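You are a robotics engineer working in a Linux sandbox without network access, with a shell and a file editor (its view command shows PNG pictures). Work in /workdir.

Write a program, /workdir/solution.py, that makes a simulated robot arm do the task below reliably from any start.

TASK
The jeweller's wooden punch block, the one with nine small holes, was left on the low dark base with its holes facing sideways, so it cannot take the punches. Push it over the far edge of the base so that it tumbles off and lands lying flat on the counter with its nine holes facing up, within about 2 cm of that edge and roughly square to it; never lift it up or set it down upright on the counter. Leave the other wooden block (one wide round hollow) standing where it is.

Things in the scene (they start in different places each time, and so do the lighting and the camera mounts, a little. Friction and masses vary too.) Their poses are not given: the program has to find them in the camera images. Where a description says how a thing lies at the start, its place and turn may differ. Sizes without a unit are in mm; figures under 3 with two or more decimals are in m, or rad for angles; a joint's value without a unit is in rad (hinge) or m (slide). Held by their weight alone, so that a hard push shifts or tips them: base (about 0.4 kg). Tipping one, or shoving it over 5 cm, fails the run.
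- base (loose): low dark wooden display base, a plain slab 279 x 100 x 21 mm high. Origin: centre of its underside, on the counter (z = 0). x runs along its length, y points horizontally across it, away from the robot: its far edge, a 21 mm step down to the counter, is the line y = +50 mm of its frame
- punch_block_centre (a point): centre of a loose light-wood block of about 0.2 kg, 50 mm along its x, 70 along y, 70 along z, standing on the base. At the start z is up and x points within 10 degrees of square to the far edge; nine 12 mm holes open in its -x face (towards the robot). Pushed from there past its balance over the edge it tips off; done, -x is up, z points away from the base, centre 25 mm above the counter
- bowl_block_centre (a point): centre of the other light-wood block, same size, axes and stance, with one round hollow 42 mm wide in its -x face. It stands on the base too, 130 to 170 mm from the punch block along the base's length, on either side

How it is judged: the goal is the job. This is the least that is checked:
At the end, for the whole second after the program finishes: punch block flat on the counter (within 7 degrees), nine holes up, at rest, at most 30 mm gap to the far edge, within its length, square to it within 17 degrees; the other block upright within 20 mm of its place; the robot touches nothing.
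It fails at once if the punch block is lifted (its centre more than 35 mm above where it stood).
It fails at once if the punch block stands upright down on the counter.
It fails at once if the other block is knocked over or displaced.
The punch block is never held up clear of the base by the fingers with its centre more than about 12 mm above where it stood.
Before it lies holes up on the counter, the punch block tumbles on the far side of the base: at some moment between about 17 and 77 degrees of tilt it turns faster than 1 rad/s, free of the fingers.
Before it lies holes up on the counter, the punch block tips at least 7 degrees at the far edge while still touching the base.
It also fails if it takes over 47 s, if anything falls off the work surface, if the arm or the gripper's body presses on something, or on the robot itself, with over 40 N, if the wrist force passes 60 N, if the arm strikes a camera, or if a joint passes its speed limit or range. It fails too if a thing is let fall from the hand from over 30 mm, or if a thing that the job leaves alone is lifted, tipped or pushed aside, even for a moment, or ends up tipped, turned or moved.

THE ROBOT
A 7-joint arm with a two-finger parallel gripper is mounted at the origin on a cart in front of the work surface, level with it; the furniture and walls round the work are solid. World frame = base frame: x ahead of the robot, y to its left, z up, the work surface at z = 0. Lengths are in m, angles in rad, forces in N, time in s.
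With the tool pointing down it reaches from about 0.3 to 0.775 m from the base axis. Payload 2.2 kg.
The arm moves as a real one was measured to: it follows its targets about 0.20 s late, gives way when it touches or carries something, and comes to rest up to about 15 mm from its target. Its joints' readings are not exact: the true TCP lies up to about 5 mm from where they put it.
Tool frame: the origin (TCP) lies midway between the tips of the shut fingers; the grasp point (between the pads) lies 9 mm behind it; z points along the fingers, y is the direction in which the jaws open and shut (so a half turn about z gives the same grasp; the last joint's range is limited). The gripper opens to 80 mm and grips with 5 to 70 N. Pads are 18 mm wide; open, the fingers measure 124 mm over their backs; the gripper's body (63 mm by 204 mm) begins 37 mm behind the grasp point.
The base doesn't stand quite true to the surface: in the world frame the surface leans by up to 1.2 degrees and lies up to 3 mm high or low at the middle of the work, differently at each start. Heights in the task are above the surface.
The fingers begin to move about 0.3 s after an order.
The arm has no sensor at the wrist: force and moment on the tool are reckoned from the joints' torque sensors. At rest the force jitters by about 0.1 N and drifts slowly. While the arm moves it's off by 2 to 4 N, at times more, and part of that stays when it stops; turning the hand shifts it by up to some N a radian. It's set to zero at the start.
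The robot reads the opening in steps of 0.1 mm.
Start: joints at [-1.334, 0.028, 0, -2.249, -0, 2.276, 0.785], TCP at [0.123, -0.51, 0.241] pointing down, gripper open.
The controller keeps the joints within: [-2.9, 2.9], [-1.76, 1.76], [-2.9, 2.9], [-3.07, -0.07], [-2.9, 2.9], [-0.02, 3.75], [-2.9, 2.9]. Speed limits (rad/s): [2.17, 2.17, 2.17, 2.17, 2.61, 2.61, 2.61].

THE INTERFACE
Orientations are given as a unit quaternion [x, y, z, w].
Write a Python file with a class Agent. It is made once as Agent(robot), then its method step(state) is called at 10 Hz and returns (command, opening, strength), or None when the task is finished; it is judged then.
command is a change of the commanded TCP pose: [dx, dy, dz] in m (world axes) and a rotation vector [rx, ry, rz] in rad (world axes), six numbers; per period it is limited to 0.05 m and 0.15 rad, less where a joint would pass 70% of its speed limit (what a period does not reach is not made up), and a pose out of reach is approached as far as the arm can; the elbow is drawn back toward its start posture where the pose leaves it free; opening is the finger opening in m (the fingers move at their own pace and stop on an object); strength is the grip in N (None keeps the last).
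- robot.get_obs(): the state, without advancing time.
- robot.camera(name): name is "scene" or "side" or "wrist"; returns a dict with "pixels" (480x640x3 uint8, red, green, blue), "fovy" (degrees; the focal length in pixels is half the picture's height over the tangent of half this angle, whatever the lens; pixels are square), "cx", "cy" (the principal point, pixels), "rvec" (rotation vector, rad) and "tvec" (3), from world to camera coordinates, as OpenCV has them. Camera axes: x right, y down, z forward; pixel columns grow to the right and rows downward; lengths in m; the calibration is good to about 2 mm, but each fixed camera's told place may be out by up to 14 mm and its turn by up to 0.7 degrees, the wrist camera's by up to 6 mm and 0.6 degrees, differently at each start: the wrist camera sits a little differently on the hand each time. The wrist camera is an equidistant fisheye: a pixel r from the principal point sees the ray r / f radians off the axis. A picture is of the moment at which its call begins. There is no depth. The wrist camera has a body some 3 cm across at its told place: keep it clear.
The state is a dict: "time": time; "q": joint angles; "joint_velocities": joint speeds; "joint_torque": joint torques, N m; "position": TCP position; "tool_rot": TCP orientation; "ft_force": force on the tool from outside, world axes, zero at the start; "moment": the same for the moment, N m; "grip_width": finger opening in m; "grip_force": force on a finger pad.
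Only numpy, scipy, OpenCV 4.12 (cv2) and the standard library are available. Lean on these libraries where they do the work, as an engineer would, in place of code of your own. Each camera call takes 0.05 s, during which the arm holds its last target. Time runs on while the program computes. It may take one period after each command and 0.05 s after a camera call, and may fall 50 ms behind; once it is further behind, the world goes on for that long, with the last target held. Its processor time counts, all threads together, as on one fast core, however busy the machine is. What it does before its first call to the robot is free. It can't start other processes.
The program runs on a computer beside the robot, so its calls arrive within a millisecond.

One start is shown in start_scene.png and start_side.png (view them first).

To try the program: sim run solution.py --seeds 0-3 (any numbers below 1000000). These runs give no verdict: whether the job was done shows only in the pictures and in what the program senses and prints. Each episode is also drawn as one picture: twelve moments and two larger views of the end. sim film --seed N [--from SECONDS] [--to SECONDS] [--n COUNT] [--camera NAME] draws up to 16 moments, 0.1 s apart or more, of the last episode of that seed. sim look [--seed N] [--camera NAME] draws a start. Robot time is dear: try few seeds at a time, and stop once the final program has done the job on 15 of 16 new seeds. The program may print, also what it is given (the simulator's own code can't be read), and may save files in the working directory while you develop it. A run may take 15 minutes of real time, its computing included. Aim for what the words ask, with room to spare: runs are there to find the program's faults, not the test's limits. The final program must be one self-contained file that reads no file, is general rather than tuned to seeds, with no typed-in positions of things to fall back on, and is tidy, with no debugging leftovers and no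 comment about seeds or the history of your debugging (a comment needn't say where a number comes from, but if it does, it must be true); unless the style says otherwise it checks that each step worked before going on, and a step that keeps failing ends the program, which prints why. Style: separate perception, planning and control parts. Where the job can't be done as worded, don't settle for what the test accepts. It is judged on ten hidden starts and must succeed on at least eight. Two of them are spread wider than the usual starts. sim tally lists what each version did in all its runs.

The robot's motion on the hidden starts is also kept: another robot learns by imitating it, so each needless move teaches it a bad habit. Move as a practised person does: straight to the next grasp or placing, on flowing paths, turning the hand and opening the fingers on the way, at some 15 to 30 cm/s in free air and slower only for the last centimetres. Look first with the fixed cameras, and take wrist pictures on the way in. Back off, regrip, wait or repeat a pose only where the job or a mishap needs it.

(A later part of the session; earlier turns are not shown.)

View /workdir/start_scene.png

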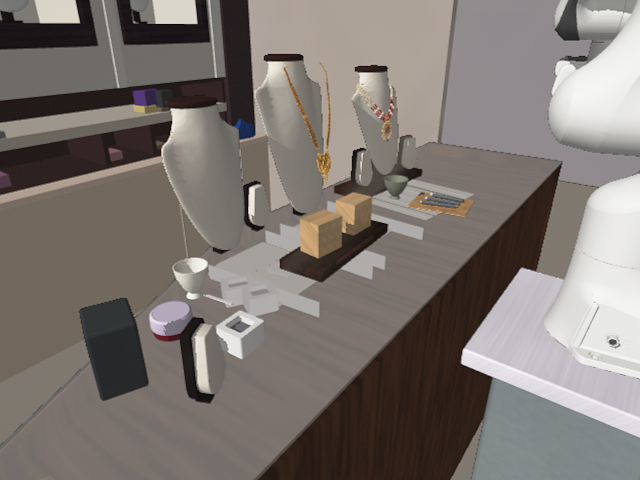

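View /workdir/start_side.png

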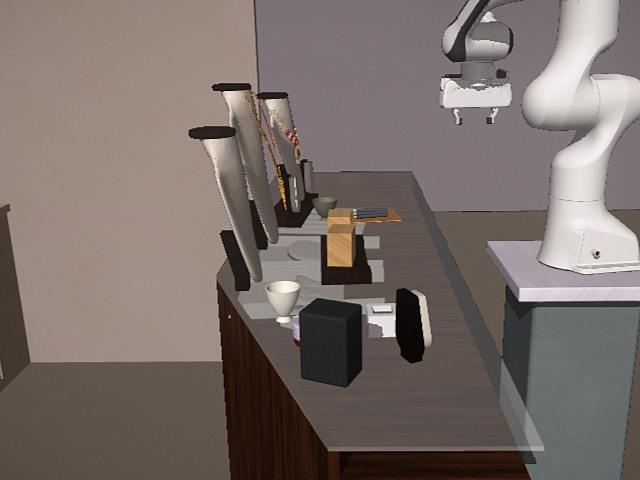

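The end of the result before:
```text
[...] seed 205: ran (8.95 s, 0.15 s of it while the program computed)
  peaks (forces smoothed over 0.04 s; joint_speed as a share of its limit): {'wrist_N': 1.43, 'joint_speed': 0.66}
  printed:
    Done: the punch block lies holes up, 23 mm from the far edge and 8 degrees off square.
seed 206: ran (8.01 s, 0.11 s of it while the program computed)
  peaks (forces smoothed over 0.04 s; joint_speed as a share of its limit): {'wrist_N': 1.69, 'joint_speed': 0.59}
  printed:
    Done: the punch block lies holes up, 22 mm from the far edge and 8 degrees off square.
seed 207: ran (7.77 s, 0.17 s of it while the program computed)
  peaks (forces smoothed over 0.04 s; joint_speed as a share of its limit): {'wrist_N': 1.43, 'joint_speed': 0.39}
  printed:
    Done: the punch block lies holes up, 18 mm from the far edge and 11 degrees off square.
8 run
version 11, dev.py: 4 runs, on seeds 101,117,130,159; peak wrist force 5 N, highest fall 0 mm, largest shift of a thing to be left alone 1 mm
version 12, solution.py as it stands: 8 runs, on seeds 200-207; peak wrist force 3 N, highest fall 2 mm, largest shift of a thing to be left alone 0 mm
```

```bash
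cd /workdir; cat > ends.py <<'E'
import cv2,numpy as np,glob,os,sys
g=lambda s:max(glob.glob('pics/film_*_%d.png'%s),key=os.path.getmtime)
a=int(sys.argv[1]);I=[cv2.resize(cv2.imread(g(s))[675:,:600],None,fx=.8,fy=.8) for s in range(a,a+8)]
for i,x in enumerate(I):cv2.putText(x,str(a+i),(400,25),0,.8,(0,255,255),2)
cv2.imwrite('b.png',np.vstack([np.hstack(I[:4]),np.hstack(I[4:])]))
E
python3 ends.py 200; mv data/run_* old/; cat solution.py logtail.py > dev.py; sim run dev.py --seeds 200,201,203 | grep -v drawn
```

View /workdir/b.png

```text
seed 200: ran (8.46 s, 0.16 s of it while the program computed)
  peaks (forces smoothed over 0.04 s; joint_speed as a share of its limit): {'wrist_N': 1.41, 'joint_speed': 0.59}
  printed:
    first [0.474, -0.006, 0.001, -0.224, 0.002, -0.005, 0.007, -0.068, -0.06, -0.002, 0.055, -0.095] [0.   0.85]
    room 0.140 t 4.1
    Stopped: the punch block did not come to rest holes up.
    0.484_-0.004 [0.484, -0.004, 0.002, -0.196, 0.006, -0.028, 0.006, -0.065, -0.062, -0.002, 0.055, -0.079] edge [0.544 0.041] evid [0.03 0.85] fixes [6 5] cpu 0.043 q3 0.58 q5 0.37 q4 -2.87
seed 201: ran (9.16 s, 0.16 s of it while the program computed)
  peaks (forces smoothed over 0.04 s; joint_speed as a share of its limit): {'wrist_N': 1.42, 'joint_speed': 0.64}
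  printed:
    first [0.496, 0.106, -0.0, 0.057, 0.008, 0.001, 0.018, -0.084, -0.046, -0.004, 0.051, 0.239] [0.05 0.86]
    room 0.106 t 4.3
    tidy (np.float64(0.024035019544378033), np.float64(0.0740319804323409)) False
    other 0.0009
    Stopped: the punch block lies holes up, 24 mm from the far edge and 4 degrees off square, and could not be brought closer.
    0.496_0.113 [0.496, 0.113, -0.002, 0.073, 0.005, -0.0, 0.017, -0.083, 0.006, -0.009, 0.05, 0.336] edge [0.543 0.167] evid [0.08 0.86] fixes [3 2] cpu 0.118 q3 0.61 q5 0.52 q4 -2.87
seed 203: ran (12.51 s, 0.16 s of it while the program computed)
  peaks (forces smoothed over 0.04 s; joint_speed as a share of its limit): {'wrist_N': 3.41, 'joint_speed': 0.62}
  printed:
    first [0.543, 0.054, 0.001, -0.18, -0.003, 0.002, 0.014, -0.08, -0.088, -0.011, 0.057, -0.16] [0.08 0.87]
    shift -0.033 [[0.014, -0.08, -0.1], [-0.011, 0.056, -0.148]]
    room 0.089 t 7.6
    tidy (np.float64(0.024213215661113785), np.float64(0.07788515119611389)) False
    other 0.0002
    Done: the punch block lies holes up, 23 mm from the far edge and 4 degrees off square.
    0.540_0.056 [0.54, 0.056, -0.001, -0.165, -0.001, -0.019, 0.016, -0.078, -0.089, -0.004, 0.028, 0.008] edge [0.594 0.076] evid [0.12 0.87] fixes [7 1] cpu 0.130 q3 0.57 q5 0.89 q4 -2.82
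3 run
```

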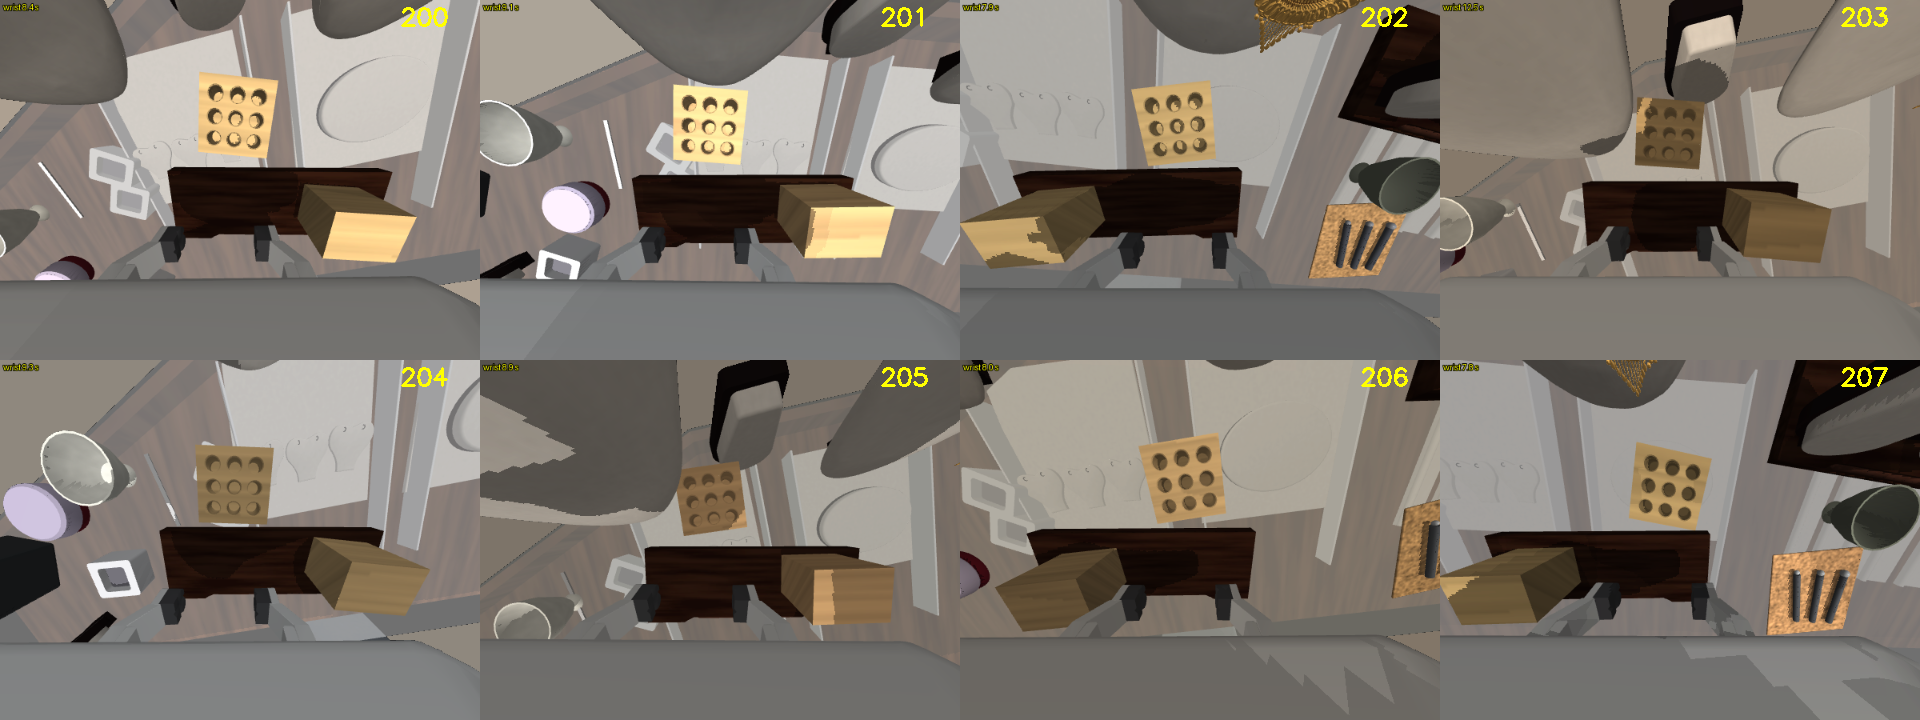

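```bash
cd /workdir && cat solution.py && cat logtail.py t19.py t10.py ends.py
```

```text
"""Push the nine-hole punch block over the far edge of its base so that it lands holes up.

Perception fits boxes of known size to the outlines of light and dark wood in the pictures.
Planning turns that layout into one flowing path that ends in a level push; where the
furniture leaves no room to land, the block is first slid along the base.
Control follows the path, and the Agent checks each stage before it starts the next.
"""
import copy
import itertools
from dataclasses import dataclass

import cv2
import numpy as np
from scipy.interpolate import BSpline
from scipy.optimize import least_squares
from scipy.spatial.transform import Rotation

# In every frame of the base and the standing blocks, x points to the far edge and z up.
BASE_SIZE = np.array([0.100, 0.279, 0.021])
BLOCK_SIZE = np.array([0.050, 0.070, 0.070])
FAR_EDGE = BASE_SIZE[0] / 2
BASE_TOP = BASE_SIZE[2] / 2


class TaskError(Exception):
    """A step that cannot be completed; the message says why."""


def turn(x=0.0, y=0.0, z=0.0):
    """Rotation matrix of a rotation vector."""
    return cv2.Rodrigues(np.array([x, y, z], float))[0]


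# ------------------------------------------------------------------ perception

# How far each parameter of a Layout may be expected to move in a fit.
FIRST_SPREAD = np.array([0.05, 0.05, 0.002, 0.3, 0.01, 0.01] + [0.02, 0.03, 0.15] * 2)
WRIST_SPREAD = np.array([0.01, 0.01, 0.005, 0.03, 0.004, 0.004] + [0.003, 0.003, 0.05] * 2)
CAMERA_SPREAD = np.full(6, 0.006)  # shift (m) and turn (rad) of a fixed camera
AGREEMENT = 1.5  # pixels between an outline and a model that explains it

CORNERS = np.array([[x, y, z] for x in (-1, 1) for y in (-1, 1) for z in (-1, 1)], float)
EDGES = np.array([(i, j) for i in range(8) for j in range(i) if (CORNERS[i] == CORNERS[j]).sum() == 2])
EDGE_FACES = np.array([np.diag(CORNERS[i])[CORNERS[i] == CORNERS[j]] for i, j in EDGES])


@dataclass
class Box:
    centre: np.ndarray
    axes: np.ndarray
    size: np.ndarray

    def to_world(self, local):
        return self.centre + np.asarray(local) @ self.axes.T

    def to_local(self, world):
        return (np.asarray(world) - self.centre) @ self.axes

    def corners(self):
        return self.to_world(CORNERS * self.size / 2)

    def angle_outside(self, eye, rays):
        """Angle by which each ray from the eye passes outside (+) or inside (-) the outline."""
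        eye, half = self.to_local(eye), self.size / 2
        facing = EDGE_FACES @ eye > np.abs(EDGE_FACES) @ half
        ends = (CORNERS * half - eye)[EDGES[facing[:, 0] != facing[:, 1]]]
        normals = np.cross(ends[:, 0], ends[:, 1])
        normals *= (np.sign(normals @ eye) / np.linalg.norm(normals, axis=1))[:, None]
        return (normals @ self.axes.T @ rays.T).max(axis=0)


class Layout:
    """The base and the two blocks.

    params: the base's x, y, z, yaw and two angles of lean, then each block's x, y and yaw
    in the base's frame. The block numbered `fallen`, if any, lies on the counter with its
    -x face up; otherwise the blocks stand on the base.
    """

    def __init__(self, params, fallen=None):
        self.params = p = np.array(params, float)
        self.fallen = fallen
        self.places = p[6:].reshape(2, 3)
        axes = turn(p[4], p[5]) @ turn(z=p[3])
        self.base = Box(p[:3] + axes[:, 2] * BASE_TOP, axes, BASE_SIZE)
        self.blocks = []
        for k, (x, y, yaw) in enumerate(self.places):
            z, stance = BASE_TOP + BLOCK_SIZE[2] / 2, turn(z=yaw)
            if k == fallen:
                z, stance = BLOCK_SIZE[0] / 2 - BASE_TOP, stance @ turn(y=np.pi / 2)
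            self.blocks.append(Box(self.base.to_world([x, y, z]), axes @ stance, BLOCK_SIZE))


class View:
    """One picture with its camera model and its masks of light and of dark wood."""

    def __init__(self, robot, name):
        shot = robot.camera(name)
        self.pixels = shot["pixels"]
        self.fisheye = name == "wrist"
        self.focal = self.pixels.shape[0] / 2 / np.tan(np.radians(shot["fovy"]) / 2)
        self.principal = np.array([shot["cx"], shot["cy"]])
        self.rot = turn(*shot["rvec"])
        self.eye = -self.rot.T @ shot["tvec"]
        hsv = cv2.cvtColor(cv2.GaussianBlur(self.pixels, (3, 3), 0.7), cv2.COLOR_RGB2HSV)
        glaring = cv2.inRange(hsv, (18, 35, 228), (36, 255, 255))
        shaded = cv2.inRange(hsv, (14, 65, 45), (25, 255, 255))
        light = cv2.inRange(hsv, (11, 70, 85), (33, 255, 255)) | glaring | shaded
        dark = cv2.inRange(hsv, (0, 35, 0), (22, 255, 88)) | cv2.inRange(hsv, (172, 35, 0), (180, 255, 88))
        self.light, self.dark = self._despeckled(light), self._despeckled(dark & ~light)

    @staticmethod
    def _despeckled(mask):
        kernel = np.ones((3, 3), np.uint8)
        return cv2.morphologyEx(cv2.morphologyEx(mask, cv2.MORPH_OPEN, kernel), cv2.MORPH_CLOSE, kernel)

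    def project(self, points):
        cam = (points - self.eye) @ self.rot.T
        if self.fisheye:
            radial = np.maximum(np.hypot(cam[..., 0], cam[..., 1]), 1e-9)
            scale = np.arctan2(radial, cam[..., 2]) / radial
        else:
            scale = 1 / np.maximum(cam[..., 2], 1e-6)
        return self.principal + self.focal * cam[..., :2] * scale[..., None]

    def rays(self, pixels):
        offset = (pixels - self.principal) / self.focal
        radial = np.maximum(np.linalg.norm(offset, axis=1, keepdims=True), 1e-9)
        angle = radial if self.fisheye else np.arctan(radial)
        return np.hstack([offset / radial * np.sin(angle), np.cos(angle)])

    def shows(self, points):
        pixels = self.project(points)
        return bool((pixels > 0).all() and (pixels < self.light.shape[::-1]).all())

    def corrected(self, shift, twist):
        """The same picture from a camera that is shifted and turned a little."""
        view = copy.copy(self)
        view.eye, view.rot = self.eye + shift, self.rot @ turn(*twist)
        return view

    def sample(self, image, points):
        """Values of an image at a 2-D array of world points; zero outside the picture."""
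        return cv2.remap(image, self.project(points).astype(np.float32), None, cv2.INTER_LINEAR)

    def outline(self, mask, hidden_by=None):
        """Rays (camera axes) through the outer contours of a mask, except where something cuts it off."""
        contours, _ = cv2.findContours(mask, cv2.RETR_EXTERNAL, cv2.CHAIN_APPROX_NONE)
        points = np.vstack([np.empty((0, 1, 2), int)] + [c for c in contours if len(c) > 40])[:, 0]
        usable = np.zeros(mask.shape, bool)
        usable[2:-2, 2:-2] = True
        if hidden_by is not None:
            usable &= cv2.dilate(hidden_by, np.ones((7, 7), np.uint8)) == 0
        return self.rays(points[usable[points[:, 1], points[:, 0]]].astype(float))


def search_layout(view):
    """Rough layout: the best pair of light blocks on dark wood within the arm's reach."""
    grid = np.mgrid[0.25:0.78:0.008, -0.45:0.45:0.008].reshape(2, -1).T
    feet = np.column_stack([grid, np.full(len(grid), BASE_SIZE[2])])[:, None]
    body = np.vstack([CORNERS * BLOCK_SIZE * k for k in (0.2, 0.42)]) + [0, 0, BLOCK_SIZE[2] / 2]
    toward = view.eye[:2] - grid
    heading = np.arctan2(toward[:, 1], toward[:, 0])[:, None] + np.linspace(-0.9, 0.9, 5)
    apron = 0.055 * np.stack([np.cos(heading), np.sin(heading), np.zeros_like(heading)], axis=-1)
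    score = (view.sample(view.light, feet + body).mean(axis=1)
             + 0.5 * view.sample(view.dark, feet + apron).mean(axis=1)) / 255
    best = np.argsort(-score)[:400]
    apart = grid[best][:, None] - grid[best][None]
    spacing = np.linalg.norm(apart, axis=-1)
    paired = (spacing > 0.105) & (spacing < BASE_SIZE[1] - BLOCK_SIZE[1]) & (apart[..., 1] > 0.6 * spacing)
    total = (score[best][:, None] + score[best][None]) * paired
    i, j = np.unravel_index(total.argmax(), total.shape)
    if total[i, j] < 1.6:
        raise TaskError("the two wooden blocks are not seen on the base")
    middle = (grid[best[i]] + grid[best[j]]) / 2
    yaw = np.arctan2(-apart[i, j, 0], apart[i, j, 1])
    return Layout([*middle, 0, yaw, 0, 0, 0, -spacing[i, j] / 2, 0, 0, spacing[i, j] / 2, 0])


@dataclass
class Fit:
    layout: Layout
    views: list  # with the poses of fixed cameras corrected
    base_support: float  # length of outline (m) that agrees with the base
    block_support: np.ndarray  # and with each block


def fit_layout(views, guess, spread, gates):
    """Fit the layout to the outlines in the views, letting fixed cameras' poses give a little.

    There is one round per gate; outline points further than the gate (m) from the model
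    belong to other things.
    """
    outlines = [(v.outline(v.light), v.outline(v.dark, v.light)) for v in views]
    pixel_sizes = [np.linalg.norm(v.eye - guess.base.centre) / v.focal for v in views]
    scale = np.concatenate([spread] + [CAMERA_SPREAD for v in views if not v.fisheye])

    def layout_of(x):
        return Layout(guess.params + x[:len(spread)] * spread, guess.fallen)

    def views_of(x):
        corrections = iter((x * scale)[len(spread):].reshape(-1, 2, 3))
        return [v if v.fisheye else v.corrected(*next(corrections)) for v in views]

    def misses(x, rays):
        """Per view, in pixels: how the light rays miss each block, and the dark rays the base."""
        layout = layout_of(x)
        for view, (light, dark) in zip(views_of(x), rays):
            blocks = np.array([block.angle_outside(view.eye, light @ view.rot) for block in layout.blocks])
            base = layout.base.angle_outside(view.eye, dark @ view.rot)
            # A contour runs half a pixel inside the edge of its mask.
            yield blocks * view.focal + 0.5, base * view.focal + 0.5

    def residuals(x, rays, limits):
        parts = [x]
        for (blocks, base), limit in zip(misses(x, rays), limits):
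            miss, soft = np.concatenate([blocks.min(axis=0), base]), limit / 4
            parts.append(np.sign(miss) * soft * np.sqrt(np.log1p((miss / soft) ** 2)))  # Cauchy loss
        return np.concatenate(parts)

    def near(rays, miss, limit):
        rays = rays[np.abs(miss) < limit]
        return rays[::len(rays) // 200 + 1]

    x = np.zeros(len(scale))
    for gate in gates:
        limits = [max(gate / size, 2.0) for size in pixel_sizes]
        rays = [(near(light, blocks.min(axis=0), limit), near(dark, base, limit))
                for (light, dark), (blocks, base), limit in zip(outlines, misses(x, outlines), limits)]
        x = least_squares(residuals, x, args=(rays, limits), max_nfev=6, ftol=1e-2).x
    support = sum(size * np.array([np.sum(np.abs(miss) < AGREEMENT) for miss in (base, *blocks)])
                  for (blocks, base), size in zip(misses(x, outlines), pixel_sizes))
    return Fit(layout_of(x), views_of(x), support[0], support[1:])


def hole_score(view, block):
    """How well the shading on the -x face repeats at the holes' 20 mm pitch: 0 not, 1 exactly.

    Only cells in different rows and columns are compared, as edges and grain repeat along those.
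    """
    y, z = np.meshgrid(*[np.linspace(-0.0295, 0.0295, 60)] * 2)
    points = block.to_world(np.stack([np.full_like(y, -BLOCK_SIZE[0] / 2), y, z], axis=-1))
    face = view.sample(view.pixels, points).mean(axis=2)
    face -= cv2.GaussianBlur(face, (0, 0), 5)
    face = np.tanh(face / (2 * np.median(np.abs(face)) + 0.1))  # so that a shadow's edge cannot dominate
    cells = face.reshape(3, 20, 3, 20).swapaxes(1, 2).reshape(9, -1)
    covariance = np.cov(cells) + 1e-6 * np.eye(9)
    deviation = np.sqrt(np.diag(covariance))
    row, column = np.divmod(np.arange(9), 3)
    unaligned = (row[:, None] != row) & (column[:, None] != column)
    return (covariance / np.outer(deviation, deviation))[unaligned].mean()


def face_in_sight(view, block, other):
    """Whether the block's -x face is in the picture, not edge-on and not behind the other block."""
    centre = block.to_world([-BLOCK_SIZE[0] / 2, 0, 0])
    sight = centre - view.eye
    distance = np.linalg.norm(sight)
    pixels_across = BLOCK_SIZE[1] * view.focal * (sight @ block.axes[:, 0]) / distance ** 2
    hidden = (np.linalg.norm(other.centre - view.eye) < distance
              and other.angle_outside(view.eye, sight[None] / distance)[0] < 0)
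    return pixels_across > 5 and view.shows(centre) and not hidden


class Scene:
    """What the cameras have shown so far: the layout, and which block has the nine holes."""

    HOLES_SEEN = 0.35  # a hole_score that a plain or hollowed face does not reach

    def __init__(self, scene_view, side_view):
        gates = (0.035, 0.015, 0.006)
        first = fit_layout([scene_view], search_layout(scene_view), FIRST_SPREAD, gates)
        both = fit_layout([scene_view, side_view], first.layout, FIRST_SPREAD, gates)
        if both.base_support < 0.2 or both.block_support.min() < 0.1:
            raise TaskError("the base and blocks do not match the fixed cameras' pictures")
        self.layout, self.first_layout = both.layout, first.layout
        self.hole_scores = np.zeros(2)  # the best of each block so far
        self.wrist_fixes = np.zeros(2, int)  # wrist pictures in which each block was found
        self._score_faces(first)
        self._score_faces(both)

    @property
    def punch(self):
        """The punch block's number; None until its holes have been seen."""
        if self.hole_scores.max() > self.HOLES_SEEN and np.ptp(self.hole_scores) > 0.15:
            return int(self.hole_scores.argmax())
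        return None

    def _score_faces(self, fit):
        for view, k in itertools.product(fit.views, range(2)):
            block, other = fit.layout.blocks[k], fit.layout.blocks[1 - k]
            if face_in_sight(view, block, other):
                self.hole_scores[k] = max(self.hole_scores[k], hole_score(view, block))

    def refine(self, wrist_view):
        """Take in a wrist picture of the standing blocks, if it shows enough of them."""
        if not any(wrist_view.shows(block.centre) for block in self.layout.blocks):
            return
        fit = fit_layout([wrist_view], self.layout, WRIST_SPREAD, (0.025, 0.008, 0.003))
        found = fit.block_support > 0.1
        if fit.base_support > 0.12 and found.any():
            self.layout = fit.layout
            self.wrist_fixes += found
            self._score_faces(fit)

    def expect_shift(self, shift):
        """The punch block has been slid along the base and squared; it has yet to be seen there."""
        params = self.layout.params.copy()
        place = params[6:].reshape(2, 3)[self.punch]
        place[1:] = place[1] + shift, 0.0
        self.layout = Layout(params)
        self.wrist_fixes[self.punch] = 0

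    def find_landed(self, wrist_view):
        """The layout with the punch block lying holes up past the far edge; None if it is not."""
        guess = Layout(self.layout.params)
        guess.places[self.punch, [0, 2]] = FAR_EDGE + 0.015 + BLOCK_SIZE[2] / 2, 0.0
< truncated lines 318-554 >
...(shift) / speed, twist.magnitude() / TURN_SPEED) / PERIOD) + 1
    return [(start[0] + share * shift, twist ** share * start[1])
            for share in smoothstep(np.linspace(0, 1, steps + 1)[1:])]


# --------------------------------------------------------------------- control

GRIP = 15.0


class Follower:
    """Turns wanted poses into commands, and works off the arm's standing error."""

    LAG = 0.2  # from the end of a command's period until the arm is there
    GAIN = 0.2
    TURN_GAIN = 0.1
    FRICTION_BAND = 0.012  # a fast-moving arm trails by this much and makes it up when it slows

    def __init__(self, state):
        self.opening = state["grip_width"]
        self.times = [state["time"]]
        self.positions = [np.array(state["position"])]
        self.attitudes = [Rotation.from_quat(state["tool_rot"])]

    @property
    def position(self):
        return self.positions[-1]

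    @property
    def attitude(self):
        return self.attitudes[-1]

    def error(self, state):
        """From where the arm is to where it is due by now: a shift and a rotation vector."""
        due = np.interp(state["time"] - self.LAG, self.times, range(len(self.times)))
        before, after, share = int(due), int(np.ceil(due)), due % 1
        position = (1 - share) * self.positions[before] + share * self.positions[after]
        attitude = (self.attitudes[after] * self.attitudes[before].inv()) ** share * self.attitudes[before]
        return position - state["position"], (attitude * Rotation.from_quat(state["tool_rot"]).inv()).as_rotvec()

    def command(self, state, position, attitude=None, opening=None):
        attitude = self.attitude if attitude is None else attitude
        self.opening = self.opening if opening is None else opening
        shift, twist = self.error(state)
        recent = self.positions[-3:] + [position]
        speed = np.linalg.norm(np.diff(recent, axis=0), axis=1).max() / PERIOD
        band = np.interp(speed, [0.05, 0.12], [0.0, self.FRICTION_BAND])
        shift -= np.clip(shift, -band, band)
        change = np.concatenate([position - self.position + self.GAIN * shift,
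                                 (attitude * self.attitude.inv()).as_rotvec() + self.TURN_GAIN * twist])
        self.times.append(state["time"] + PERIOD)
        self.positions.append(position)
        self.attitudes.append(attitude)
        return change, self.opening, GRIP


# ------------------------------------------------------------------------ task

DESCENT = 0.12  # the last stretch of the way in, which brings the hand down among the blocks
JAM_FORCE = 12.0  # rise in force during a stroke; sliding the block takes 1 or 2 N
MOST_OTHER_SHIFT = 0.015
MOST_GAP = 0.024
MOST_SKEW = np.radians(13)


class Agent:
    def __init__(self, robot):
        self.robot = robot
        self.state = self.scene = self.arm = None
        self.job = self.run()

    def step(self, state):
        self.state = state
        try:
            return next(self.job, None)
        except TaskError as error:
            print(f"Stopped: {error}.")
            return None

    def run(self):
        self.scene = Scene(View(self.robot, "scene"), View(self.robot, "side"))
        self.state = self.robot.get_obs()
        self.arm = Follower(self.state)
        speed = yield from self.identify()
        strokes = yield from self.approach(speed)
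        try:
            if strokes.shift:
                strokes = yield from self.shift_block(strokes)
            yield from self.push_over(strokes)
        except TaskError:
            yield from self.withdraw()
            raise
        yield from self.withdraw()
        yield from self.finish()

    def look(self):
        return View(self.robot, "wrist")

    def identify(self):
        """If the fixed cameras missed the holes, head for a view of them until they are seen.

        Returns the speed that the hand has by then.
        """
        scene, start, start_attitude = self.scene, self.arm.position, self.arm.attitude
        path = Path(Inspection(scene.layout).way_in(start), CRUISE_SPEED)
        steps = looks_there = 0
        while scene.punch is None:
            goal = Inspection(scene.layout)
            position = path.advance(goal.way_in(start))
            yield self.arm.command(self.state, position,
                                   attitude_on_way_in(path, position, start_attitude, goal.attitude), PUSH_OPENING)
            steps += 1
            if path.remaining < 0.25 and steps % 2 == 0:
                scene.refine(self.look())
                looks_there += path.remaining <= 0
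            if looks_there > 4:
                raise TaskError("cannot tell which block has the nine holes")
        return path.speed

    def approach(self, speed):
        """Fly in behind the punch block, sharpening the layout with wrist pictures on the way."""
        scene, start, start_attitude = self.scene, self.arm.position, self.arm.attitude
        punch = scene.punch
        shift, room = choose_shift(scene.layout, punch)
        path = Path(Strokes(scene.layout, punch, shift).way_in(start), CRUISE_SPEED, speed)
        for steps in itertools.count(1):
            if 0.04 < path.remaining < 0.4 and steps % 3 == 0:
                scene.refine(self.look())
            if scene.punch != punch:
                raise TaskError("the pictures disagree about which block has the nine holes")
            if path.remaining > DESCENT:
                shift, room = choose_shift(scene.layout, punch)
            elif room < LEAST_ROOM:
                raise TaskError(f"no room to land: the furniture is {room * 1000:.0f} mm from the far edge")
            strokes = Strokes(scene.layout, punch, shift)
            position = path.advance(strokes.way_in(start))
            attitude = attitude_on_way_in(path, position, start_attitude, strokes.attitude)
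            yield self.arm.command(self.state, position, attitude, strokes.opening)
            if path.remaining <= 0:
                break
        if not scene.wrist_fixes[punch]:
            raise TaskError("the wrist camera did not find the punch block")
        return strokes

    def shift_block(self, strokes):
        """Slide the block along the base, between the pads, to where it has room to land."""
        scene = self.scene
        beside, shifted, behind = strokes.shift_poses()
        yield from self.settle(tolerance=0.004)
        yield from self.stroke(beside[0], 1.5 * PUSH_SPEED)
        yield from self.move(shifted, PUSH_SPEED, CAGE_OPENING)
        yield from self.move(behind, 1.5 * PUSH_SPEED, WIDE_OPEN)
        scene.expect_shift(strokes.shift)
        for steps in range(6):
            yield self.arm.command(self.state, behind[0], opening=PUSH_OPENING)
            if steps >= 2:
                scene.refine(self.look())
            if scene.wrist_fixes[scene.punch]:
                break
        room = landing_room(scene.layout.base, scene.layout.places[scene.punch, 1])
        if not scene.wrist_fixes[scene.punch] or room < LEAST_ROOM:
            raise TaskError("the punch block did not slide to a place with room to land")
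        return Strokes(scene.layout, scene.punch)

    def push_over(self, strokes):
        """Push until the block is seen to have tumbled, going a little further once if it has not."""
        yield from self.settle()
        for short in (STOP_SHORT, STOP_SHORT - 0.01):
            yield from self.stroke(strokes.short_of_edge(short))
            for _ in range(5):
                yield self.arm.command(self.state, self.arm.position)
                if self.scene.find_landed(self.look()):
                    return
        raise TaskError("the punch block is not seen lying holes up after the push")

    def finish(self):
        """Check how the block lies, and slide it up to the edge if it skidded far or askew."""
        landed = self.see_landed()
        gap, skew = landing(landed)
        if gap > MOST_GAP or skew > MOST_SKEW:
            yield from self.tidy(landed)
            landed = self.see_landed()
            gap, skew = landing(landed)
        if self.scene.other_block_shift(View(self.robot, "scene"), landed) > MOST_OTHER_SHIFT:
            raise TaskError("the other block is no longer where it stood")
        if gap - BLOCK_SIZE[1] / 2 * np.sin(skew) < -0.0015:
            raise TaskError("the punch block overlaps the far edge, so it is wedged rather than flat")
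        report = f"lies holes up, {gap * 1000:.0f} mm from the far edge and {np.degrees(skew):.0f} degrees off square"
        if gap > MOST_GAP or skew > MOST_SKEW:
            raise TaskError(f"the punch block {report}, and could not be brought closer")
        print(f"Done: the punch block {report}.")

    def see_landed(self):
        landed = self.scene.find_landed(self.look())
        if not landed:
            raise TaskError("the punch block did not come to rest holes up")
        return landed

    def tidy(self, landed):
        """Take the lying block by its sides and slide it along the counter, where there is room to."""
        poses = plan_tidying(landed)
        if poses is None:
            return
        (position, attitude), tidied = poses
        yield from self.move((position + [0, 0, 0.03], attitude), NEAR_SPEED, WIDE_OPEN)
        yield from self.settle(tolerance=0.003)
        yield from self.move((position, attitude), PUSH_SPEED)
        yield self.arm.command(self.state, position, opening=0.0)
        yield from self.settle(width=BLOCK_SIZE[1])
        yield from self.move(tidied, PUSH_SPEED / 2)
        yield self.arm.command(self.state, tidied[0], opening=WIDE_OPEN)
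        yield from self.settle()
        yield from self.withdraw()

    def settle(self, tolerance=0.010, width=None):
        """Wait, only while the arm is off its line or the fingers are not at their width."""
        width = self.arm.opening if width is None else width
        for _ in range(25):
            if (np.linalg.norm(self.arm.error(self.state)[0]) < tolerance
                    and abs(self.state["grip_width"] - width) < 0.003):
                return
            yield self.arm.command(self.state, self.arm.position)
        raise TaskError("the hand or its fingers did not reach their place")

    def move(self, pose, speed, opening=None):
        for position, attitude in eased((self.arm.position, self.arm.attitude), pose, speed):
            yield self.arm.command(self.state, position, attitude, opening)

    def stroke(self, end, speed=PUSH_SPEED):
        free_force = np.array(self.state["ft_force"])
        for position in straight(self.arm.position, end, speed):
            if np.linalg.norm(self.state["ft_force"] - free_force) > JAM_FORCE:
                raise TaskError("something is blocking the stroke")
            yield self.arm.command(self.state, position)

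    def withdraw(self):
        """Rise clear of the block, to where the wrist camera sees all of it."""
        end = self.arm.position + self.scene.layout.base.axes @ [-0.01, 0, 0.05]
        yield from self.move((end, self.arm.attitude), NEAR_SPEED)
        for _ in range(2):
            yield self.arm.command(self.state, end)

import pickle as _pk, time as _tm
_A=Agent
class _R:
    def __init__(s,r,a): s.r=r;s.a=a
    def get_obs(s): return s.r.get_obs()
    def camera(s,n):
        d=s.r.camera(n);a=s.a
        a.shots.append((n,a.state['time'],d,a.scene.layout.params if a.scene else None,a.state));return d
class Agent(_A):
    def __init__(s,r):
        s.log=[];s.shots=[];s.cpu=[];_A.__init__(s,_R(r,s));s.n=0
    def step(s,st):
        t=_tm.process_time();e=s.arm.error(st) if s.arm else (np.zeros(3),np.zeros(3))
        o=_A.step(s,st);s.cpu.append(_tm.process_time()-t)
        if o is not None:
            if not s.log: print('first',s.scene.layout.params.round(3).tolist(),s.scene.hole_scores.round(2))
            s.log.append((st,s.arm.position,s.arm.attitude.as_quat(),o[0],*e))
        else:
            s.robot.camera('wrist')
            nm='%.3f_%.3f'%tuple(s.scene.layout.params[:2]);Q=np.array([l[0]['q'] for l in s.log])
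            print(nm,s.scene.layout.params.round(3).tolist(),'edge',s.scene.layout.base.to_world([.05,s.scene.layout.places[s.scene.punch or 0,1],0])[:2].round(3),'evid',s.scene.hole_scores.round(2),'fixes',s.scene.wrist_fixes,'cpu %.3f'%max(s.cpu[1:]),'q3 %.2f q5 %.2f q4 %.2f'%(abs(Q[:,2]).max(),abs(Q[:,4]).max(),Q[:,3].min()))
            _pk.dump((s.log,s.shots),open('data/run_%s.pkl'%nm,'wb'))
        return o
    def shift_block(s,st):
        print('shift %.3f'%st.shift,s.scene.layout.places.round(3).tolist())
        return (yield from _A.shift_block(s,st))
    def push_over(s,st):
        print('room %.3f t %.1f'%(landing_room(st.base,s.scene.layout.places[s.scene.punch,1]),s.state['time']))
        yield from _A.push_over(s,st)
    def tidy(s,l):
        print('tidy',landing(l),plan_tidying(l) is not None)
        yield from _A.tidy(s,l)
_o=Scene.other_block_shift
def _o2(s,*a):
    r=_o(s,*a);print('other %.4f'%r);return r
Scene.other_block_shift=_o2
import pickle,glob,numpy as np,solution as S
from t10 import Rb
np.set_printoptions(precision=1,suppress=True,linewidth=200)
for f in sorted(glob.glob('data/run_*')+glob.glob('old/run_*')):
    log,shots=pickle.load(open(f,'rb'));sc=S.Scene(*[S.View(Rb(s[2]),s[0]) for s in shots[:2]])
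    for n,t,d,P,st in shots[2:]:
        if st['position'][2]<.1:break
        sc.refine(S.View(Rb(d),n))
    if sc.punch is None or shots[-1][0]!='wrist':continue
    k=sc.punch;P=sc.layout.params.copy();P[7+3*k]=shots[-1][3][7+3*k];sc.layout=S.Layout(P)
    v=S.View(Rb(shots[-1][2]),'wrist');L=sc.find_landed(v)
    if L:print(f,np.array(S.landing(L))*[1e3,57.3],'other',(L.places[1-k]-sc.layout.places[1-k])*[1e3,1e3,57.3],v.shows(L.blocks[1-k].centre))
import pickle,sys,cv2,numpy as np,time
import solution as S
from dr import draw
d=pickle.load(open('data/start_0_866.pkl','rb'))['scene']
class Rb:
    def __init__(s,d):s.d=d
    def camera(s,n):return s.d
def view(s):return S.View(Rb(dict(d,pixels=cv2.imread('looks/w%d.png'%s)[...,::-1].copy())),'scene')
if __name__=='__main__':
  out=[]
  for s in map(int,sys.argv[1:]):
    v=view(s);g=S.search_layout(v);L,b,bl=S.fit_layout([v],g,S.FIRST_SPREAD,(.035,.015,.006))
    p=(v.project(L.base.centre)*2).astype(int);c=lambda im:im[p[1]-130:p[1]+90,p[0]-160:p[0]+160]
    m=v.pixels.copy();m[v.light>0]=(0,255,0);m[v.dark>0]=(255,0,0)
    out.append(np.vstack([c(draw(v,g,k=2)),c(draw(v,L,k=2)),c(cv2.resize(m,None,fx=2,fy=2))]))
  cv2.imwrite('a.png',np.vstack([np.hstack(out[:6]),np.hstack(out[6:12])]))
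import cv2,numpy as np,glob,os,sys
g=lambda s:max(glob.glob('pics/film_*_%d.png'%s),key=os.path.getmtime)
a=int(sys.argv[1]);I=[cv2.resize(cv2.imread(g(s))[675:,:600],None,fx=.8,fy=.8) for s in range(a,a+8)]
for i,x in enumerate(I):cv2.putText(x,str(a+i),(400,25),0,.8,(0,255,255),2)
cv2.imwrite('b.png',np.vstack([np.hstack(I[:4]),np.hstack(I[4:])]))
```

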